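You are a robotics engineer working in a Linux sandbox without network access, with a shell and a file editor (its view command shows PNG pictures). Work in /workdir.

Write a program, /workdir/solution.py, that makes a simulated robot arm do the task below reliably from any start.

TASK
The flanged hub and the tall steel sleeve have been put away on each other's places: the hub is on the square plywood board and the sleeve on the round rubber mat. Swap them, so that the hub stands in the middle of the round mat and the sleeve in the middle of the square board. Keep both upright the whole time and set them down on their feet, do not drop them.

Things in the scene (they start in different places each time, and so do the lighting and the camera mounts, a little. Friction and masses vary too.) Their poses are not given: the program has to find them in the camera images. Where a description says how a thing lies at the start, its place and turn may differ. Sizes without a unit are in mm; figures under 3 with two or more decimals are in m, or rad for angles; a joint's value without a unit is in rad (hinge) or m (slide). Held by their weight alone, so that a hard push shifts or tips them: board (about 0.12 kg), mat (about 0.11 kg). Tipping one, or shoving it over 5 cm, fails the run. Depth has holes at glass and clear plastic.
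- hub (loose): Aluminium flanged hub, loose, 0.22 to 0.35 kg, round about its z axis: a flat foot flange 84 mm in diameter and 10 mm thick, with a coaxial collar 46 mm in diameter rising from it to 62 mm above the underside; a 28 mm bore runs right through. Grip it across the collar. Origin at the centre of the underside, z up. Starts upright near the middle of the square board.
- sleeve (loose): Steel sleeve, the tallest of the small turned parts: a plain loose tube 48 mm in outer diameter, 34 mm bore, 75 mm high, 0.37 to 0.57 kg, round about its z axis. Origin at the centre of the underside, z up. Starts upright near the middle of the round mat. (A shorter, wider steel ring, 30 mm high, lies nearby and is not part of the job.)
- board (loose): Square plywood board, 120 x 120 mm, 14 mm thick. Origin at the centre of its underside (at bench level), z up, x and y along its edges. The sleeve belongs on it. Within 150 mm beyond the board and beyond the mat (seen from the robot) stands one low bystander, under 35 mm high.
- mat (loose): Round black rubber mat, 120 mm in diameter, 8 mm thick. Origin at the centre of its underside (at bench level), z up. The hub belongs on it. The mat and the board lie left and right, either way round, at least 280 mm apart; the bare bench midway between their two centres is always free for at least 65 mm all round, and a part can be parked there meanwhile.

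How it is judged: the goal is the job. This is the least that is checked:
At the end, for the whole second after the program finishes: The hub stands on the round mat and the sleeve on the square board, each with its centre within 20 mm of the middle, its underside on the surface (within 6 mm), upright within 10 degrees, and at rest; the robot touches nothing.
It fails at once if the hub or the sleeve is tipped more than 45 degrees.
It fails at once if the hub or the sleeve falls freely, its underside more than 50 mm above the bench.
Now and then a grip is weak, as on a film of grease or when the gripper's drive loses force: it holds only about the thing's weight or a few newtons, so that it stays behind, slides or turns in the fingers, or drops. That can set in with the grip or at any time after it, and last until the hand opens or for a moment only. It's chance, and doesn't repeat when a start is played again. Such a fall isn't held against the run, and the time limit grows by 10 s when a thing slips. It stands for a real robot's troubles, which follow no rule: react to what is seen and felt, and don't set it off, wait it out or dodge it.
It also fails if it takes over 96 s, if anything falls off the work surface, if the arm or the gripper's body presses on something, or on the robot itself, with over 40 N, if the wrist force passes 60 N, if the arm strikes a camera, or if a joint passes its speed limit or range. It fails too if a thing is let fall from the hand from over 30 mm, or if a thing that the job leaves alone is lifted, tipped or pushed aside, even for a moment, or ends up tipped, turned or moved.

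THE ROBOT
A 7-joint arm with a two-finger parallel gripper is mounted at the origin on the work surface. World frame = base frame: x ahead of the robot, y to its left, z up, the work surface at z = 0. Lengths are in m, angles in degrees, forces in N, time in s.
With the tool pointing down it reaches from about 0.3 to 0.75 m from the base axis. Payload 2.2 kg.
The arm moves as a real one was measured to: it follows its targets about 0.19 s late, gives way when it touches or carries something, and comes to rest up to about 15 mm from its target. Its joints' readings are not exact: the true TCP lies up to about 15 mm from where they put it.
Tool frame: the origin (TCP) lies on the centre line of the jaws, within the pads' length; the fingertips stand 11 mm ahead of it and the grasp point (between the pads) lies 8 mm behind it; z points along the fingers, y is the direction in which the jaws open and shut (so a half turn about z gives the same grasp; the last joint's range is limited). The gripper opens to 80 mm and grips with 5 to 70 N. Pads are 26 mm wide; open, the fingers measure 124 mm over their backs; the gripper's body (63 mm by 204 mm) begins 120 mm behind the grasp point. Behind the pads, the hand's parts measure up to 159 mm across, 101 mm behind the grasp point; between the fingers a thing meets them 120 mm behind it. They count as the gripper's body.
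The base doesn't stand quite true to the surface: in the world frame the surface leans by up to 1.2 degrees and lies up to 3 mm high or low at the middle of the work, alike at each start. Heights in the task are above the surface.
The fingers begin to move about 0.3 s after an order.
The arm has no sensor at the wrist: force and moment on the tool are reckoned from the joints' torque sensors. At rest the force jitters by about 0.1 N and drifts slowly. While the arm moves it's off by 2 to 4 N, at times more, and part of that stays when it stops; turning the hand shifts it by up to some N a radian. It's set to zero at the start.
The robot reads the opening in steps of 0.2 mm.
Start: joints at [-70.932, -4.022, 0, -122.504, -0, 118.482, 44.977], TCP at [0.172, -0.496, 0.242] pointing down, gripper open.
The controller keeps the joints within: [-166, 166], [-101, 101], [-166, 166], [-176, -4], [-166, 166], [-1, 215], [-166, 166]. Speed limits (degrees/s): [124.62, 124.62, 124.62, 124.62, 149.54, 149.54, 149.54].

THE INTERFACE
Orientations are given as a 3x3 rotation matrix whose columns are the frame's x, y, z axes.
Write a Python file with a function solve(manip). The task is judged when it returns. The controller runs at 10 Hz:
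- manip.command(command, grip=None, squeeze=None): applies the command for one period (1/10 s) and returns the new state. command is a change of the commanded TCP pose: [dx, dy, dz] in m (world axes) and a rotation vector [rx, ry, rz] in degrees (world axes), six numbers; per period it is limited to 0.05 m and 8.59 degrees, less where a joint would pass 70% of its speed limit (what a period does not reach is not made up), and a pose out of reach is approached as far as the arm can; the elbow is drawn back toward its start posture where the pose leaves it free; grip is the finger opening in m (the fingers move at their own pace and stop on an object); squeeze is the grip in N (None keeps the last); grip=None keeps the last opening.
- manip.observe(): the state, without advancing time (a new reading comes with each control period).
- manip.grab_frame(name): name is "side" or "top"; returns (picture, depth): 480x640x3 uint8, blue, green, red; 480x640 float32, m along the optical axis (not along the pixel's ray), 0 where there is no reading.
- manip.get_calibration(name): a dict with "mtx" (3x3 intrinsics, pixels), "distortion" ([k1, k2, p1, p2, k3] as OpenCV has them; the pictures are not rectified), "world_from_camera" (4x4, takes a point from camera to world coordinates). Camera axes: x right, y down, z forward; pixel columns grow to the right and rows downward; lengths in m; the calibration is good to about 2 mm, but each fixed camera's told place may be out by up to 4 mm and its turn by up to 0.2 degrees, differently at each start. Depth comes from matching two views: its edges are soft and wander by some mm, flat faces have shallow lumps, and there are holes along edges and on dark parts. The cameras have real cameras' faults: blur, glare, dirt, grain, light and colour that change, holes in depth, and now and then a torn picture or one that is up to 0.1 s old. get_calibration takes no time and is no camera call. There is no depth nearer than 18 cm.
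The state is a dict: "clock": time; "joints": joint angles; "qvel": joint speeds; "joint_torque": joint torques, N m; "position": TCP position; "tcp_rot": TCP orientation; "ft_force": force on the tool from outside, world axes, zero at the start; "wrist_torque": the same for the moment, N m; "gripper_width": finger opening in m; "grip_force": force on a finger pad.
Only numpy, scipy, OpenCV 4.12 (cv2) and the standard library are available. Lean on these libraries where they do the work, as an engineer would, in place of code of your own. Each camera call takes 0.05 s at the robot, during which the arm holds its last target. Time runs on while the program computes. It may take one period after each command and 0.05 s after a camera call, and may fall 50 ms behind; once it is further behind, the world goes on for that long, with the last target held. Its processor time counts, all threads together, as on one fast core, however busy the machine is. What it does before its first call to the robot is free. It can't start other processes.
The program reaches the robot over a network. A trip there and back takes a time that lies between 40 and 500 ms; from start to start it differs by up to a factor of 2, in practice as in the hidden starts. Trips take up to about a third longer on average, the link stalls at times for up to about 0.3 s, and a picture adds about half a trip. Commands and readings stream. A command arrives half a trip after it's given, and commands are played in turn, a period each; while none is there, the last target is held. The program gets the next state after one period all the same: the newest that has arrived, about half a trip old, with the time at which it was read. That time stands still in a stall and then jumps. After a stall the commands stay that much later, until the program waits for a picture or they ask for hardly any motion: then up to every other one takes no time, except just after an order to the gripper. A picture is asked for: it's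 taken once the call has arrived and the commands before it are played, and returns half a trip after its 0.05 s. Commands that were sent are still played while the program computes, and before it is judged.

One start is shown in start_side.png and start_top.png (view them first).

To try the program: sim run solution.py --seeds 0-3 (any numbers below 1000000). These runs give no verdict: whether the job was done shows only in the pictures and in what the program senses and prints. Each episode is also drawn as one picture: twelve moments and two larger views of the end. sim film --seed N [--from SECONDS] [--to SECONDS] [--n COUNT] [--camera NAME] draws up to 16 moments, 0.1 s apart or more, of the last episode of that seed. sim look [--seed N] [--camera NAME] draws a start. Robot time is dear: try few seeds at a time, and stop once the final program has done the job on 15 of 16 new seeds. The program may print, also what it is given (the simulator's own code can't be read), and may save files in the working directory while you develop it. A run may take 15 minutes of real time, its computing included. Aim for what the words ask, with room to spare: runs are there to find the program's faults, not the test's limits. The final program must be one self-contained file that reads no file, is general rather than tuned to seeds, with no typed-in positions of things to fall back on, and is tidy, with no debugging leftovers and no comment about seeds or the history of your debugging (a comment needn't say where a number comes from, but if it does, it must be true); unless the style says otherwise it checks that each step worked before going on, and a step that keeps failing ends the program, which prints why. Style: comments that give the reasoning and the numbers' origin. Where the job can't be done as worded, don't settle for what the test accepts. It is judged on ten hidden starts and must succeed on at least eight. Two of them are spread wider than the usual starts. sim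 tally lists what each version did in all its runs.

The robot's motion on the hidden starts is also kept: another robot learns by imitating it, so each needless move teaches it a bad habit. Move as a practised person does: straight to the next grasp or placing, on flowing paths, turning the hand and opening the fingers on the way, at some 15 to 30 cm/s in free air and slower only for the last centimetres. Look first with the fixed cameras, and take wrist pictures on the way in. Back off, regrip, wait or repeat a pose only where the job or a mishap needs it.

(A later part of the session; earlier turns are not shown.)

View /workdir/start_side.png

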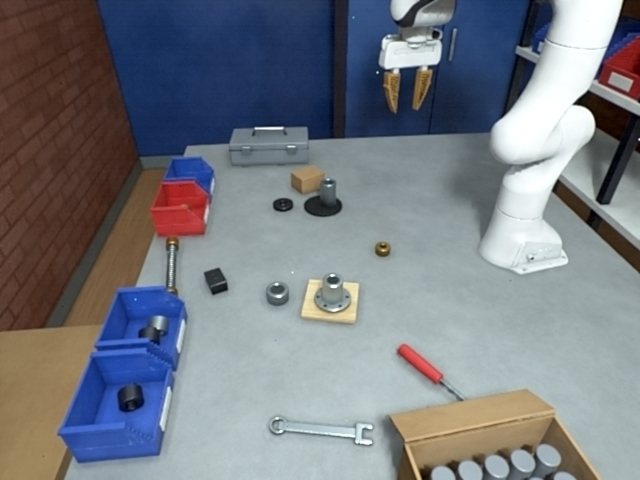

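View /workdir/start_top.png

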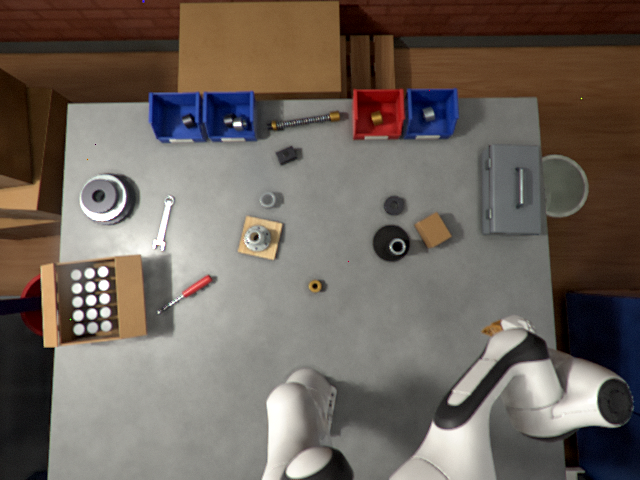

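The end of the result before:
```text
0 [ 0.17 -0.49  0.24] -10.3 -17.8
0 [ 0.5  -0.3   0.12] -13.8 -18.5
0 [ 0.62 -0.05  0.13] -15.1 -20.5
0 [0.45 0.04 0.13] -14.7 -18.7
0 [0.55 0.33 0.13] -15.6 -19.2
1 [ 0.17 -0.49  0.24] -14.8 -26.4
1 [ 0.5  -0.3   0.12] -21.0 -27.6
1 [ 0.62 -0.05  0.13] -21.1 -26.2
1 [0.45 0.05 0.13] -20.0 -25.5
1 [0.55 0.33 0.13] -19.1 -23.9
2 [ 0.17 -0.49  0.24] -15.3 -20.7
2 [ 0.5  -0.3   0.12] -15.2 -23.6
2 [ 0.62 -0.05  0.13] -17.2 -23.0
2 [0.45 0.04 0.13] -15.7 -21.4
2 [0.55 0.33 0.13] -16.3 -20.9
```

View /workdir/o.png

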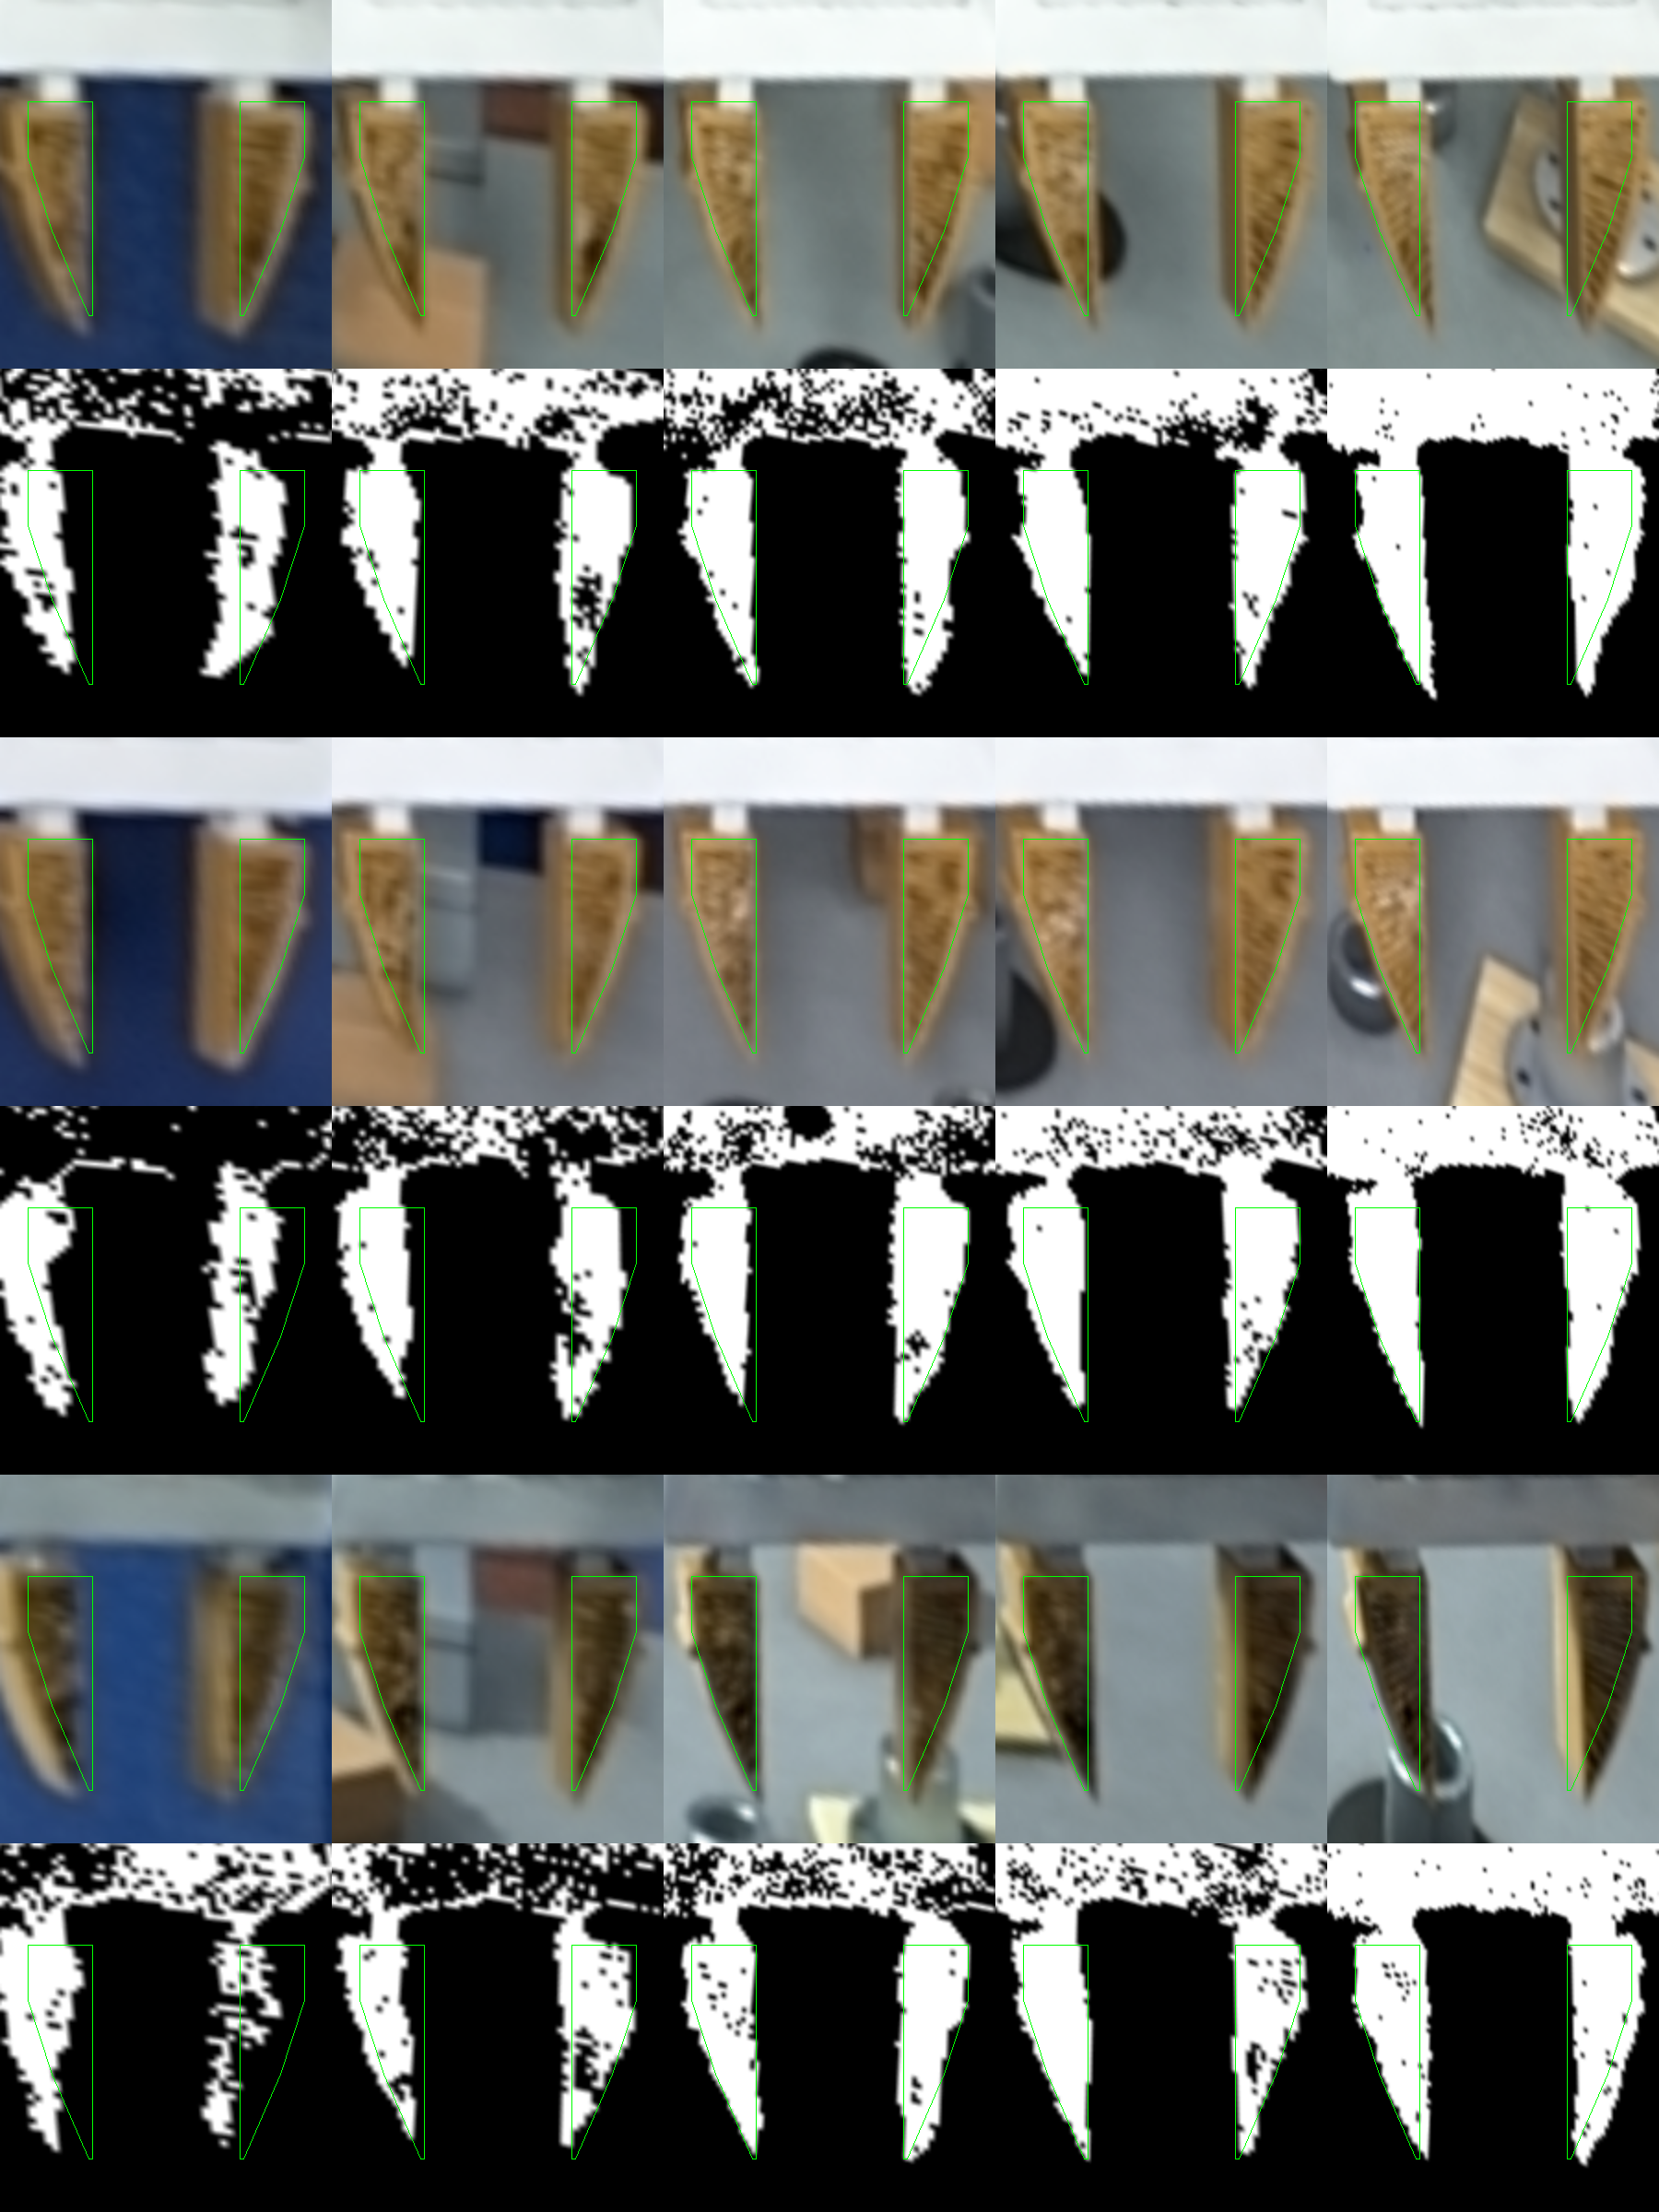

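```bash
cd /workdir; cat > solution.py <<'E'
"""Swap the hub and the sleeve: the hub goes on the round mat, the sleeve on the square board.

The part nearer to the hand is parked midway, the other is carried round it to its place, and
the parked one follows. The top camera gives the layout. The joints' readings may be out by as
much as the jaws' clearance (15 mm against 16 mm), so above each new place the side camera sees
the fingers and the part in one picture, where its own errors cancel.

Places are (x, y, height above the bench) as the side camera sees them. Lengths are in m.
"""
from dataclasses import dataclass

import cv2
import numpy as np
from scipy import ndimage, optimize

PERIOD = 0.1            # s, the controller's
OPEN = 0.080            # full opening of the jaws
TIP = 0.011             # the fingertips stand this far ahead of the TCP
PAD = 0.013             # half the pads' width
SQUEEZE = 50.0          # N; holds the heaviest sleeve (5.6 N) even with a friction of 0.1
GRIP_DEPTH = 0.030      # fingertips below the part's top: it hangs upright from above its centre
HOVER = 0.030           # fingertips above a top: 15 mm reading error plus 15 mm tracking error
CARRY = 0.045           # underside in transit: over the bystanders (35 mm), yet a short fall
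FAST, CARRYING, NEAR, TOUCH = 0.28, 0.22, 0.09, 0.03    # speeds, m/s
ACCEL = 0.6             # m/s^2; a loosely held part swings by under 4 degrees
GOOD_ENOUGH = 0.014     # from the middle: the task's 20 mm less 6 mm for the cameras
TRIES = 3

# Map of the bench within the arm's reach.
CELL = 0.004
MAP_LO, MAP_HI = np.array([0.10, -0.62]), np.array([0.84, 0.62])
MAP_SHAPE = tuple(np.round((MAP_HI - MAP_LO) / CELL).astype(int) + 1)

# A finger's outline as (distance behind its pad, tool z), traced from side camera pictures.
FINGER = np.array([[0, 0.011], [0.002, 0.011], [0.022, -0.035], [0.035, -0.075],
                   [0.035, -0.105], [0, -0.105]])
PALM_Z = -0.128         # the gripper's body begins 120 mm behind the grasp point


class Failure(Exception):
    """A step that cannot be done; ends the program."""


class Slipped(Exception):
    """The part is no longer between the fingers."""


@dataclass
class Support:
    name: str
    thickness: float
    square: bool
    centre: np.ndarray = None
    half: float = 0.060


@dataclass
class Part:
    name: str
    radius: float           # where it is gripped
    foot: float             # radius of its underside
    height: float
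    home: Support
    place: np.ndarray = None        # centre of its underside
    left_at: np.ndarray = None      # TCP reading when it was let go, while that still holds

    @property
    def top(self):
        return self.place[2] + self.height

    @property
    def off_home(self):
        return distance(self.place, self.home.centre)


def distance(a, b):
    """Distance in plan."""
    return np.linalg.norm(np.asarray(a)[..., :2] - np.asarray(b)[..., :2], axis=-1)


def at_height(place, height):
    return np.array([place[0], place[1], height])


# ------------------------------------------------------------------------------------- seeing

class Camera:
    """A fixed camera with its newest picture, and the bench plane as this camera sees it."""

    def __init__(self, manip, name):
        self.manip, self.name = manip, name
        calibration = manip.get_calibration(name)
        self.mtx = np.array(calibration["mtx"], float)
        self.distortion = np.array(calibration["distortion"], float)
        pose = np.array(calibration["world_from_camera"], float)
        self.rot, self.origin = pose[:3, :3], pose[:3, 3]
        pixels = np.mgrid[:640, :480].T.reshape(-1, 1, 2).astype(np.float32)
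        flat = cv2.undistortPoints(pixels, self.mtx, self.distortion).reshape(480, 640, 2)
        self.rays = (np.dstack([flat, np.ones((480, 640))]) @ self.rot.T).astype(np.float32)
        self.plane = None

    def shoot(self):
        self.picture, depth = self.manip.grab_frame(self.name)
        self.valid = depth > 0
        self.world = self.rays * depth[..., None] + self.origin.astype(np.float32)
        x, y, z = self.world.transpose(2, 0, 1)
        mapped = self.valid & (x > MAP_LO[0]) & (x < MAP_HI[0]) & (y > MAP_LO[1]) & (y < MAP_HI[1])
        self.cloud = self.world[mapped & (z < 0.30)].astype(float)
        if self.plane is None:
            self.plane = self._fit_bench(self.cloud[::7])
        self.cloud[:, 2] -= self.bench_z(self.cloud)

    @staticmethod
    def _fit_bench(points):
        """Least squares, narrowing from the lean the bench may have down to the depth noise."""
        design = np.c_[points[:, :2], np.ones(len(points))]
        plane = np.zeros(3)
        for tolerance in (0.030, 0.012, 0.007, 0.005, 0.005):
            near = abs(design @ plane - points[:, 2]) < tolerance
            plane = np.linalg.lstsq(design[near], points[near, 2], rcond=None)[0]
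        return plane

    def bench_z(self, place):
        return np.asarray(place)[..., :2] @ self.plane[:2] + self.plane[2]

    def sample(self, image, grid):
        """The image's values where a grid of world points appears in it."""
        local = (grid - self.origin) @ self.rot
        pixels = cv2.projectPoints(local.reshape(-1, 3), np.zeros(3), np.zeros(3), self.mtx,
                                   self.distortion)[0]
        pixels = pixels.reshape(*grid.shape[:2], 2).astype(np.float32)
        return cv2.remap(image.astype(np.float32), pixels, None, cv2.INTER_LINEAR,
                         borderMode=cv2.BORDER_REPLICATE)

    def occupancy(self, low, high):
        """Map of the cells that hold a point between two heights."""
        points = self.cloud[(self.cloud[:, 2] > low) & (self.cloud[:, 2] < high)]
        cells = np.round((points[:, :2] - MAP_LO) / CELL).astype(int)
        grid = np.zeros(MAP_SHAPE, np.float32)
        grid[cells[:, 0], cells[:, 1]] = 1
        return grid

    def posts(self, low):
        """Rough centres of free-standing things some 47 mm across that rise above `low`."""
        radius = np.hypot(*np.mgrid[-13:14, -13:14]) * CELL
        disc, ring = radius < 0.028, (radius > 0.036) & (radius < 0.052)
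        kernel = (disc / disc.sum() - 2 * ring / ring.sum()).astype(np.float32)
        score = cv2.filter2D(self.occupancy(low, 0.100), -1, kernel)
        peaks = np.argwhere((score == ndimage.maximum_filter(score, 15)) & (score > 0.15))
        return [MAP_LO + peak * CELL for peak in sorted(peaks, key=lambda p: -score[tuple(p)])]

    def measure(self, part, guess):
        """(x, y, height of the top) of the part standing near `guess`; None if it isn't seen."""
        points = self.cloud[(distance(self.cloud, guess) < 0.038)
                            & (self.cloud[:, 2] > 0.040) & (self.cloud[:, 2] < 0.100)]
        if len(points) < 50:
            return None
        # Soft edges make the thin rims read about 3 mm low.
        top = np.percentile(points[:, 2], 90) + 0.003
        if top < part.height - 0.009:       # lying on its side, or something else
            return None
        if self.name == "top":              # it sees the rim, half the wall's thickness inside
            points, radius = points[points[:, 2] > top - 0.025], part.radius - 0.004
        else:                               # it sees the near wall
            points = points[(points[:, 2] > top - 0.040) & (points[:, 2] < top - 0.012)]
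            radius = part.radius
        if len(points) < 25:
            return None
        fit = optimize.least_squares(lambda c: distance(points, c) - radius, guess[:2],
                                     loss="cauchy", f_scale=0.003)
        if np.median(abs(fit.fun)) > 0.005 or distance(fit.x, guess) > 0.020:
            return None
        return np.array([*fit.x, top])

    def match_support(self, support, guess):
        """(contrast, centre) of the best match of a support's outline within 50 mm of `guess`.

        Colour is used because the black mat leaves holes in the depth. The mat is darker than
        the bench and the board yellower; ratios make both independent of the light's strength.
        """
        step = 0.002
        plan = np.mgrid[-62:63, -62:63].transpose(1, 2, 0) * step + guess
        grid = np.dstack([plan, self.bench_z(plan) + support.thickness / 2])
        blue, green, red = (self.sample(self.picture, grid) + 8).transpose(2, 0, 1)
        # The factor 3 brings the board's contrast to the order of the mat's.
        look = 3 * np.log((red + green) / (2 * blue)) if support.square else -np.log(green)
        u, v = np.mgrid[-37:38, -37:38] * step
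        if support.square:
            outlines = [np.maximum(abs(u * np.cos(a) + v * np.sin(a)),
                                   abs(v * np.cos(a) - u * np.sin(a)))
                        for a in np.radians(np.arange(0, 90, 3))]
        else:
            outlines = [np.hypot(u, v)]
        best = (-np.inf, guess)
        for outline in outlines:
            inside = (support.half - outline) / 0.004      # an edge is blurred over about 4 mm
            edge = inside * np.exp(-inside ** 2 / 2)
            edge = np.where(edge > 0, edge / edge[edge > 0].sum(), edge / -edge[edge < 0].sum())
            score = cv2.matchTemplate(look, edge.astype(np.float32), cv2.TM_CCORR)
            _, contrast, _, (column, row) = cv2.minMaxLoc(score)
            if contrast > best[0]:
                best = (contrast, plan[row + 37, column + 37])
        return best

    def hand_error(self, state):
        """Where the TCP is seen less where the joints put it; None if the fingers aren't seen.

        The depth of the fingers' near faces gives tool x; their outline in that plane, with
        the palm's lower edge, gives tool y and z.
        """
        rot, tcp = state["tcp_rot"], state["position"]
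        local = (self.world - tcp.astype(np.float32)) @ rot.astype(np.float32)
        x, y, z = local.transpose(2, 0, 1)
        faces = x[self.valid & (abs(x) < 0.04) & (abs(y) < 0.09) & (z > -0.085) & (z < -0.035)]
        if len(faces) < 80:
            return None
        view = (tcp - self.origin) @ rot
        away = np.sign(view[0])
        face = away * np.percentile(away * faces, 25)
        for _ in range(5):      # mean shift to the densest depth
            face = np.mean(faces[abs(faces - face) < 0.004])

        step, slab, search = 0.0015, 0.007, 15
        zs, ys = np.mgrid[-112:28, -72:73] * step
        grid = np.dstack([np.full_like(zs, face), ys, zs]) @ rot.T + tcp
        # The slab reaches further toward the camera, where the palm stands proud of the fingers.
        behind = (x - face) * away
        seen = self.sample(self.valid & (behind < slab) & (behind > -0.02), grid)
        zs, ys = zs[search:-search, search:-search], ys[search:-search, search:-search]
        template = (zs < PALM_Z).astype(np.uint8)
        for side in (-1, 1):
            # Seen obliquely, the sides of the fingers add to the outline as far as the slab goes.
            for lean in (0, slab / 2 * view[1] / abs(view[0])):
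                outline = np.c_[side * (state["gripper_width"] / 2 + FINGER[:, 0]) - lean,
                                FINGER[:, 1]]
                corners = np.round((outline - [ys[0, 0], zs[0, 0]]) / step * 16).astype(np.int32)
                cv2.fillPoly(template, [corners], 1, shift=4)
        score = cv2.matchTemplate(seen, template.astype(np.float32), cv2.TM_CCOEFF_NORMED)
        _, quality, _, (column, row) = cv2.minMaxLoc(score)
        error = np.array([face + away * PAD, (column - search) * step, (row - search) * step])
        if quality < 0.65 or np.linalg.norm(error) > 0.026:     # torn picture or a wrong match
            return None
        return rot @ error


# ------------------------------------------------------------------------------------- moving

def polyline(corners, rounding):
    """Dense points along straight legs whose corners are rounded over at most `rounding`."""
    corners = [np.asarray(c, float) for c in corners]
    u = np.linspace(0, 1, 24)[:, None]
    points = [corners[0]]
    for before, corner, after in zip(corners, corners[1:], corners[2:]):
        a, b = (corner + (other - corner)
                * min(0.5, rounding / max(np.linalg.norm(other - corner), 1e-9))
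                for other in (before, after))
        points.extend((1 - u) ** 2 * a + 2 * u * (1 - u) * corner + u ** 2 * b)
    return resample(np.array(points + [corners[-1]]))


def arc_length(points):
    return np.r_[0, np.cumsum(np.linalg.norm(np.diff(points, axis=0), axis=1))]


def interpolate(at, knots, points):
    return np.stack([np.interp(at, knots, column) for column in points.T], -1)


def resample(points, spacing=0.002):
    length = arc_length(points)
    return interpolate(np.linspace(0, length[-1], int(length[-1] / spacing) + 3), length, points)


def schedule(points, speed, last_speed, last_stretch, exit_speed=0.0):
    """One point for each period along a path, within the speeds given and ACCEL."""
    length = arc_length(points)
    step = max(length[1], 1e-6)
    bend = np.r_[0, np.linalg.norm(np.diff(points, 2, axis=0), axis=1) / step ** 2, 0]
    # Bends are taken at twice ACCEL, as the arm's own lag rounds them further.
    limit = np.minimum(speed, np.sqrt(2 * ACCEL / np.maximum(bend, 1e-6)))
    limit = np.where(length >= length[-1] - last_stretch, np.minimum(limit, last_speed), limit)
    limit[0], limit[-1] = 0, exit_speed
    reachable = limit[None, :] ** 2 + 2 * ACCEL * abs(length[:, None] - length[None, :])
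    velocity = np.sqrt(reachable.min(axis=1))
    time = np.r_[0, np.cumsum(2 * step / np.maximum(velocity[1:] + velocity[:-1], 1e-3))]
    periods = int(np.ceil(time[-1] / PERIOD))
    return interpolate(np.linspace(0, time[-1], periods + 1)[1:], time, points)


class Arm:
    """Streams TCP goals, given in the frame of the joints' readings, with the hand upright."""

    def __init__(self, manip):
        self.manip = manip
        self.state = manip.observe()
        self.goal = self.position.copy()
        self.trim = np.zeros(3)         # the command less the goal: offsets friction and load
        self.recent = [self.goal] * 7
        self.yaw = np.degrees(np.arctan2(self.state["tcp_rot"][1, 0], self.state["tcp_rot"][0, 0]))
        self.holding = None             # the opening while a part is held

    @property
    def position(self):
        return np.asarray(self.state["position"])

    @property
    def width(self):
        return self.state["gripper_width"]

    def step(self, goal=None, yaw=None, trim=(1, 1, 1), **gripper):
        """One period. `trim` marks the axes that are free of contact, so may be corrected."""
        goal = self.goal if goal is None else goal
        yaw = self.yaw if yaw is None else yaw
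        # A reading answers to a goal 0.2 to 0.6 s old, depending on the link, so only its
        # distance from that stretch of the path is an error. With this much delay, a gain of
        # 0.15 a period settles without ringing.
        trail = interpolate(np.linspace(0, 4, 81), np.arange(5), np.array(self.recent[:5]))
        error = trail[np.argmin(np.linalg.norm(trail - self.position, axis=1))] - self.position
        new_trim = self.trim + 0.15 * np.clip(error, -0.008, 0.008) * trim
        new_trim = np.clip(new_trim, -0.025, 0.025)
        move = goal + new_trim - self.goal - self.trim
        self.state = self.manip.command([*move, 0, 0, yaw - self.yaw], **gripper)
        self.goal, self.trim, self.yaw = goal, new_trim, yaw
        self.recent = self.recent[1:] + [goal]
        if self.holding and self.width < self.holding - 0.006:
            raise Slipped

    def follow(self, goals, yaw=None):
        """Go through the goals, turning the hand during the middle of the way."""
        start = self.yaw
        turn = 0 if yaw is None else yaw - start
        for goal, u in zip(goals, np.clip(np.linspace(-0.25, 1.25, len(goals)), 0, 1)):
            self.step(goal, start + turn * u * u * (3 - 2 * u))

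    def settle(self, tolerance):
        """Wait, for 2 s at most, until the arm has nearly stopped at its goal."""
        for _ in range(20):
            before = self.state
            self.step()
            elapsed = self.state["clock"] - before["clock"]     # zero while the link stalls
            moved = np.linalg.norm(self.position - before["position"])
            if moved < 0.04 * elapsed and np.linalg.norm(self.position - self.goal) < tolerance:
                return True
        return False

    def wait_for_fingers(self, done):
        """Hold still until `done()`; 2 s covers the fingers' delay, their travel and a stall."""
        for _ in range(20):
            self.step(trim=(0, 0, 0))
            if done():
                return True
        return False


# ------------------------------------------------------------------------------------ the job

class Job:
    def __init__(self, manip):
        self.top, self.side = Camera(manip, "top"), Camera(manip, "side")
        self.arm = Arm(manip)
        self.board, self.mat = Support("board", 0.014, True), Support("mat", 0.008, False)
        self.hub = Part("hub", 0.023, 0.042, 0.062, self.mat)
        self.sleeve = Part("sleeve", 0.024, 0.024, 0.075, self.board)
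        self.parts = (self.hub, self.sleeve)
        self.hand_errors = []           # (place, seen less read TCP)
        self.start = self.arm.goal

    def other(self, part):
        return self.sleeve if part is self.hub else self.hub

    # ---- what is where

    def survey(self):
        """Find parts, supports and obstacles while the arm is still out of the way."""
        for _ in range(TRIES + 1):
            self.top.plane = self.side.plane = None
            self.top.shoot()
            self.side.shoot()
            if self.read_layout():
                return
        raise Failure("the hub on the board and the sleeve on the mat were not found")

    def read_layout(self):
        posts = self.top.posts(0.058)[:5]       # the tops are 76 and 83 mm above the bench
        found = []
        for part in self.parts:
            support = self.other(part).home
            matches = [(*self.top.match_support(support, post), post) for post in posts]
            if not matches:
                return False
            contrast, centre, post = max(matches, key=lambda match: match[0])
            above, aside = self.top.measure(part, post), self.side.measure(part, post)
            if contrast < 0.2 or above is None or aside is None:
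                return False
            found.append((part, support, centre, above[:2], aside[:2]))
        shifts = [aside - above for *_, above, aside in found]
        if distance(found[0][2], found[1][2]) < 0.25 or distance(*shifts) > 0.012:
            return False
        self.top_shift = np.mean(shifts, axis=0)        # from the top camera's frame to the side's
        for part, support, centre, _, aside in found:
            support.centre = centre + self.top_shift
            part.place = at_height(aside, support.thickness)

        # Obstacles: the map's cells that stand clear of the depth noise, bar the job's own things.
        points = self.top.cloud[self.top.cloud[:, 2] > 0.012]
        heights = np.zeros(MAP_SHAPE, np.float32)
        np.maximum.at(heights, tuple(np.round((points[:, :2] - MAP_LO) / CELL).astype(int).T),
                      points[:, 2])
        heights = cv2.medianBlur(heights, 3)
        cells = np.argwhere(heights > 0)
        things = np.c_[MAP_LO + cells * CELL + self.top_shift, heights[tuple(cells.T)]]
        keep = distance(things, self.start) > 0.16      # the hand itself
        for part, support, *_ in found:
            keep &= distance(things, part.place) > part.foot + 0.015
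            keep &= (distance(things, support.centre) > 0.092) | (things[:, 2] > 0.024)
        self.things = things[keep]
        return True

    def obstacles(self, part):
        """(x, y, height) of all that the hand and this part have to miss."""
        other = self.other(part)
        angles = np.linspace(0, 2 * np.pi, 24, endpoint=False)
        circle = np.c_[np.cos(angles), np.sin(angles), np.zeros(24)]
        # The other part is drawn 10 mm wider as its place is less sure and it tips easily.
        return np.vstack([self.things, at_height(other.place, other.top)
                          + circle * (other.foot + 0.010)])

    def surface(self, place):
        """Height of what a part stands on, or None near a support's edge, where it is unsure."""
        for support in (self.board, self.mat):
            if distance(place, support.centre) < 0.050:
                return support.thickness
            if distance(place, support.centre) < 0.125:
                return None
        return 0.0

    def locate(self, part, camera, within):
        """Update the part's place from the camera's newest picture; False if it isn't seen."""
        shift = self.top_shift if camera is self.top else np.zeros(2)
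        posts = [post + shift for post in camera.posts(0.045)]
        for post in sorted(posts, key=lambda p: distance(p, part.place)):
            if (distance(post, part.place) > within
                    or distance(post, self.other(part).place) < 0.035
                    or np.any(distance(self.things[self.things[:, 2] > 0.045], post) < 0.020)):
                continue
            seen = camera.measure(part, post - shift)
            if seen is not None:
                place = seen[:2] + shift
                base = self.surface(place)
                if base is None:
                    base = np.clip(seen[2] - part.height, 0, self.board.thickness)
                part.place = at_height(place, base)
                return True
        return False

    def find(self, part, within):
        """Look for a part with either camera; the arm withdraws only if it hides it from both."""
        for attempt in range(TRIES + 1):
            if attempt == 2:
                clear = self.arm.goal + [0, 0, 0.12]
                clear[:2] += 0.6 * (self.start - clear)[:2]
                self.arm.follow(schedule(polyline([self.arm.goal, at_height(self.arm.goal, clear[2]),
                                                   clear], 0.06), FAST, FAST, 0))
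                self.arm.settle(0.02)
            for camera in sorted((self.side, self.top), key=lambda c: c is self.top):
                camera.shoot()
                if self.locate(part, camera, within):
                    return
        raise Failure(f"the {part.name} is not seen standing upright")

    # ---- planning

    def tcp_for(self, tips):
        """The TCP reading that puts the point between the fingertips at a place."""
        tcp = np.asarray(tips) + [0, 0, self.side.bench_z(tips) + TIP]
        if self.hand_errors:        # the error changes slowly across the bench
            places, errors = zip(*self.hand_errors)
            weights = 1 / (distance(np.array(places), tips) ** 2 + 0.02 ** 2)
            tcp = tcp - np.average(errors, axis=0, weights=weights)
        return tcp

    def choose_yaw(self, part, place):
        """The least turn that keeps the open fingers clear, in view, and joint 7 in range.

        The parts are round, so mostly the hand need not turn at all.
        """
        things = self.obstacles(part) - at_height(place, place[2] + part.height - GRIP_DEPTH)
        things = things[(things[:, 2] > -0.008) & (distance(things, [0, 0]) < 0.10), :2]
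        azimuth = np.degrees(np.arctan2(place[1], place[0]))
        sight = np.degrees(np.arctan2(*(place[:2] - self.side.origin[:2])[::-1]))

        def cost(yaw):
            c, s = np.cos(np.radians(yaw)), np.sin(np.radians(yaw))
            along, across = abs(things @ [c, s]), abs(things @ [-s, c])
            # The open fingers are 124 mm over their backs; 10 mm is kept free all round.
            hits = np.count_nonzero((along < PAD + 0.010) & (across < 0.072))
            return abs(yaw - self.arm.yaw) + 3 * max(0, abs(yaw - sight) - 40) + 100 * hits

        # With the hand upright, joint 7 stands at 45 + azimuth - yaw; its range ends at 166.
        yaws = self.arm.yaw + np.arange(-90, 91, 3)
        return min(yaws[abs(45 + azimuth - yaws) < 156], key=cost)

    def choose_route(self, part, target):
        """(plan points, height of the underside): straight if that is free, else bowed.

        Going round the parked part, not over it, keeps any fall short and on the bare bench.
        """
        start, chord = part.place[:2], (target - part.place)[:2]
        normal = np.array([-chord[1], chord[0]]) / max(np.linalg.norm(chord), 1e-6)
        things = self.obstacles(part)
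        things = things[distance(things, start + chord / 2) < np.linalg.norm(chord) / 2 + 0.15]
        u = np.linspace(0, 1, 31)[:, None]
        # At the least, the lift takes the fingers off a part that stays behind.
        lowest = max(CARRY, part.place[2] + GRIP_DEPTH + 0.002)
        options = []
        for bow in np.arange(-0.12, 0.121, 0.01):
            route = start + u * chord + bow * np.sin(np.pi * u) * normal
            reach = distance(route, [0, 0])
            if reach.min() < min(0.33, *reach[[0, -1]]) or reach.max() > max(0.72, *reach[[0, -1]]):
                continue
            under = things[distance(things[:, None], route).min(axis=1) < part.foot + 0.015, 2]
            height = max(lowest, under.max(initial=0) + 0.015)
            # A detour of 5 cm is worth 1 cm of height, or not passing over something.
            options.append((arc_length(route)[-1] + 5 * height + 0.05 * bool(len(under)),
                            route, height))
        return min(options, key=lambda option: option[0])[1:]

    def travel_height(self, a, b):
        """Height of the fingertips that clears both parts and all else between two places."""
        line = np.linspace(a[:2], b[:2], 20)
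        near = self.things[distance(self.things[:, None], line).min(axis=1) < 0.075, 2]
        return max(near.max(initial=0), *(part.top for part in self.parts)) + HOVER

    # ---- handling

    def reach(self, part):
        """Bring the open fingers down round the part."""
        arm = self.arm
        yaw = self.choose_yaw(part, part.place)
        above = self.tcp_for(at_height(part.place, self.travel_height(arm.goal, part.place)))
        corners = [arm.goal, above]
        if arm.goal[2] < above[2] - 0.005:
            corners.insert(1, at_height(arm.goal, above[2]))
        if part.left_at is not None:
            # The same reading gives the same true pose, so no picture is needed.
            corners[-1] = at_height(part.left_at, above[2])
            path = polyline(corners + [part.left_at], HOVER)
            arm.follow(schedule(path, FAST, NEAR, GRIP_DEPTH + 0.025), yaw)
        else:
            arm.follow(schedule(polyline(corners, HOVER), FAST, FAST, 0), yaw)
            arm.settle(0.015)
            self.sight(part)
            grasp = self.tcp_for(at_height(part.place, part.top - GRIP_DEPTH))
            # The sideways correction is over before the fingertips pass the part's top.
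            lined_up = at_height(grasp, min(arm.goal[2], grasp[2] + GRIP_DEPTH + 0.015))
            arm.follow(schedule(polyline([arm.goal, lined_up, grasp], 0.010), NEAR, NEAR, 0))
        part.left_at = None

    def sight(self, part):
        """Measure the fingers and the part below them in one side picture."""
        for _ in range(TRIES + 1):
            self.side.shoot()
            self.arm.state = self.arm.manip.observe()
            error = self.side.hand_error(self.arm.state)
            if error is not None and self.locate(part, self.side, 0.04):
                self.hand_errors.append((part.place, error))
                return
        raise Failure(f"the side camera does not show the fingers over the {part.name}")

    def grip(self, part):
        """Close on the part; True if the opening is its diameter and the pads press on it."""
        arm, diameter = self.arm, 2 * part.radius
        arm.step(grip=0.0, squeeze=SQUEEZE)
        arm.step()
        arm.step()      # the fingers start 0.3 s after the order, the arm arrives meanwhile
        widths = [arm.width]

        def stopped():
            widths.append(arm.width)
            return arm.width < diameter + 0.004 and widths[-2] - arm.width < 0.001

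        if not arm.wait_for_fingers(stopped) or abs(arm.width - diameter) > 0.004:
            return False
        arm.holding = arm.width
        return True

    def carry(self, part, target):
        """Lift, cross and lower in one movement, and go on down until the surface is felt."""
        arm = self.arm
        route, height = self.choose_route(part, target)
        hang = [0, 0, part.height - GRIP_DEPTH]         # from the underside to the fingertips
        level = np.array([self.tcp_for(at_height(point, height) + hang) for point in route])
        down = self.tcp_for(target + hang)
        # The path begins where the hand stands, and the lift and the descent are blended in.
        level[:, :2] += np.linspace(1, 0, len(level))[:, None] * (arm.goal - level[0])[:2]
        level = resample(level, 0.03)
        path = polyline([arm.goal, *level, down + [0, 0, 0.006]], 0.015)
        goals = schedule(path, CARRYING, NEAR * 0.7, 0.020, exit_speed=TOUCH)
        last = np.flatnonzero(distance(goals, down) > 0.001).max(initial=0) + 1
        arm.follow(goals[:last], self.choose_yaw(part, target))
        creep = np.arange(0.006, -0.020, -TOUCH * PERIOD)[1:]
        self.set_down([*goals[last:], *(down + [0, 0, dz] for dz in creep)])

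    def set_down(self, goals):
        arm = self.arm
        forces = [arm.state["ft_force"][2]]
        for goal in goals + [goals[-1]] * 6:
            arm.step(goal, trim=(1, 1, 0))
            forces.append(arm.state["ft_force"][2])
            # The force reading wanders by 2 to 4 N in motion, so 6 N more is the surface.
            if forces[-1] - np.median(forces[:max(1, len(forces) - 2)]) > 6:
                arm.step(at_height(arm.goal, arm.position[2]), trim=(0, 0, 0))
                return
        raise Failure("no surface was felt under the part")

    def release(self, clear_at):
        """Open the hand, and wait until the opening has passed `clear_at`."""
        arm = self.arm
        arm.holding = None
        arm.step(grip=OPEN, trim=(0, 0, 0))
        if not arm.wait_for_fingers(lambda: arm.width > clear_at):
            raise Failure("the gripper does not open")

    def rise(self):
        """Take the fingers straight up, clear of both parts."""
        arm = self.arm
        clear = self.tcp_for(at_height(arm.goal, self.travel_height(arm.goal, arm.goal) + 0.01))
        clear = at_height(arm.goal, max(clear[2], arm.goal[2] + 0.002))
        arm.follow(schedule(polyline([arm.goal, clear], 0), FAST, FAST, 0))
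        arm.settle(0.015)

    def move(self, part, target):
        """Take a part to a place. After a mishap, find it again and return False."""
        arm = self.arm
        self.reach(part)
        try:
            if not self.grip(part):
                raise Slipped
            self.carry(part, target)
        except Slipped:
            print(f"the {part.name} is not in the hand; looking for it")
            arm.holding = None
            part.place = at_height(arm.position, part.place[2])
            self.rise()
            self.release(OPEN - 0.01)
            self.find(part, 0.25)
            return False
        left_at = arm.position
        self.release(2 * part.radius + 0.004)
        part.place, part.left_at = target, left_at
        return True

    def next_move(self):
        """(part, target), or None when both parts are thought to be at home."""
        astray = sorted((part for part in self.parts if part.off_home > GOOD_ENOUGH),
                        key=lambda part: distance(part.place, self.arm.goal))
        for part in astray:
            other = self.other(part)
            if distance(other.place, part.home.centre) > part.foot + other.foot + 0.020:
                return part, at_height(part.home.centre, part.home.thickness)
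        if astray:      # each blocks the other's place: park one midway, where the bench is free
            return astray[0], at_height((self.board.centre + self.mat.centre) / 2, 0.0)
        return None

    def run(self):
        self.survey()
        setbacks = 0
        while setbacks <= TRIES + 1:
            move = self.next_move()
            if move:
                setbacks += not self.move(*move)
                continue
            self.rise()
            for part in self.parts:
                part.left_at = None
                self.find(part, 0.10)
            if not self.next_move():
                print("done:", ", ".join(f"the {p.name} is {1000 * p.off_home:.0f} mm from the "
                                         f"middle of the {p.home.name}" for p in self.parts))
                return
            setbacks += 1
        raise Failure("the parts keep slipping or missing their places")


def solve(manip):
    try:
        Job(manip).run()
    except Failure as failure:
        print("stopped:", failure)
E
cat > off.py <<'E'
import pickle,glob,time,numpy as np,cv2
import solution as S
np.set_printoptions(precision=1,suppress=True,linewidth=200)
class M:
    def __init__(s,d,k):s.d=d;s.k=k
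    def get_calibration(s,n):return s.d[n+'_cal']
    def grab_frame(s,n):return s.d[n][s.k]
    def observe(s):return s.d['s']
ims=[]
for f in sorted(glob.glob('data/c*')):
  d=pickle.load(open(f,'rb'))
  for k in(0,1):
    t=time.process_time();J=S.Job(M(d,k));t1=time.process_time();J.survey();t2=time.process_time()
    posts=J.top.posts(.058)
    print(f,'%.2f %.2f'%(t1-t,t2-t1),J.top_shift*1e3,J.board.centre*1e3,J.mat.centre*1e3,J.hub.place*1e3,J.sleeve.place*1e3,len(posts),[[round(J.top.match_support(s,p)[0],2) for s in(J.board,J.mat)] for p in posts], [J.locate(p,c,.05) for p in J.parts for c in(J.top,J.side)])
  plan=np.mgrid[.3:.75:.001,-.45:.45:.001].transpose(1,2,0)
  im=J.top.sample(J.top.picture,np.dstack([plan-J.top_shift,J.top.bench_z(plan)+.008])).astype(np.uint8)
  px=lambda p:(int((p[1]+.45)*1e3),int((p[0]-.3)*1e3))
  for s in(J.board,J.mat):cv2.circle(im,px(s.centre),60,(0,255,0))
  for p in J.things:cv2.circle(im,px(p),1,(0,0,255))
  for i in range(3):
    part,tg=J.next_move();r,h=J.choose_route(part,tg);print('   ',part.name,round(h,3),J.choose_yaw(part,part.place),J.choose_yaw(part,tg))
    cv2.polylines(im,[np.array([px(p) for p in r])],False,(255,100*i,0));part.place=tg
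  ims.append(im)
cv2.imwrite('o.png',np.hstack([np.vstack(ims[:4]),np.vstack(ims[4:8])]))
for f in sorted(glob.glob('data/e_*')):
    cal,log,pics=pickle.load(open(f,'rb'))
    for p in pics[1:]:
        c=S.Camera(M({'side_cal':cal['side'],'side':[p['side']]},0),'side');c.shoot();t=time.process_time();e=c.hand_error(p['s'])
        print(f,p['s']['position']*1e3,None if e is None else e*1e3,round(time.process_time()-t,3),p['s']['joints'])
E
python3 off.py
```

View /workdir/o.png

```text
Traceback (most recent call last):
  File "/workdir/off.py", line 13, in <module>
    t=time.process_time();J=S.Job(M(d,k));t1=time.process_time();J.survey();t2=time.process_time()
                                                                 ~~~~~~~~^^
  File "/workdir/solution.py", line 381, in survey
    raise Failure("the hub on the board and the sleeve on the mat were not found")
solution.Failure: the hub on the board and the sleeve on the mat were not found
```

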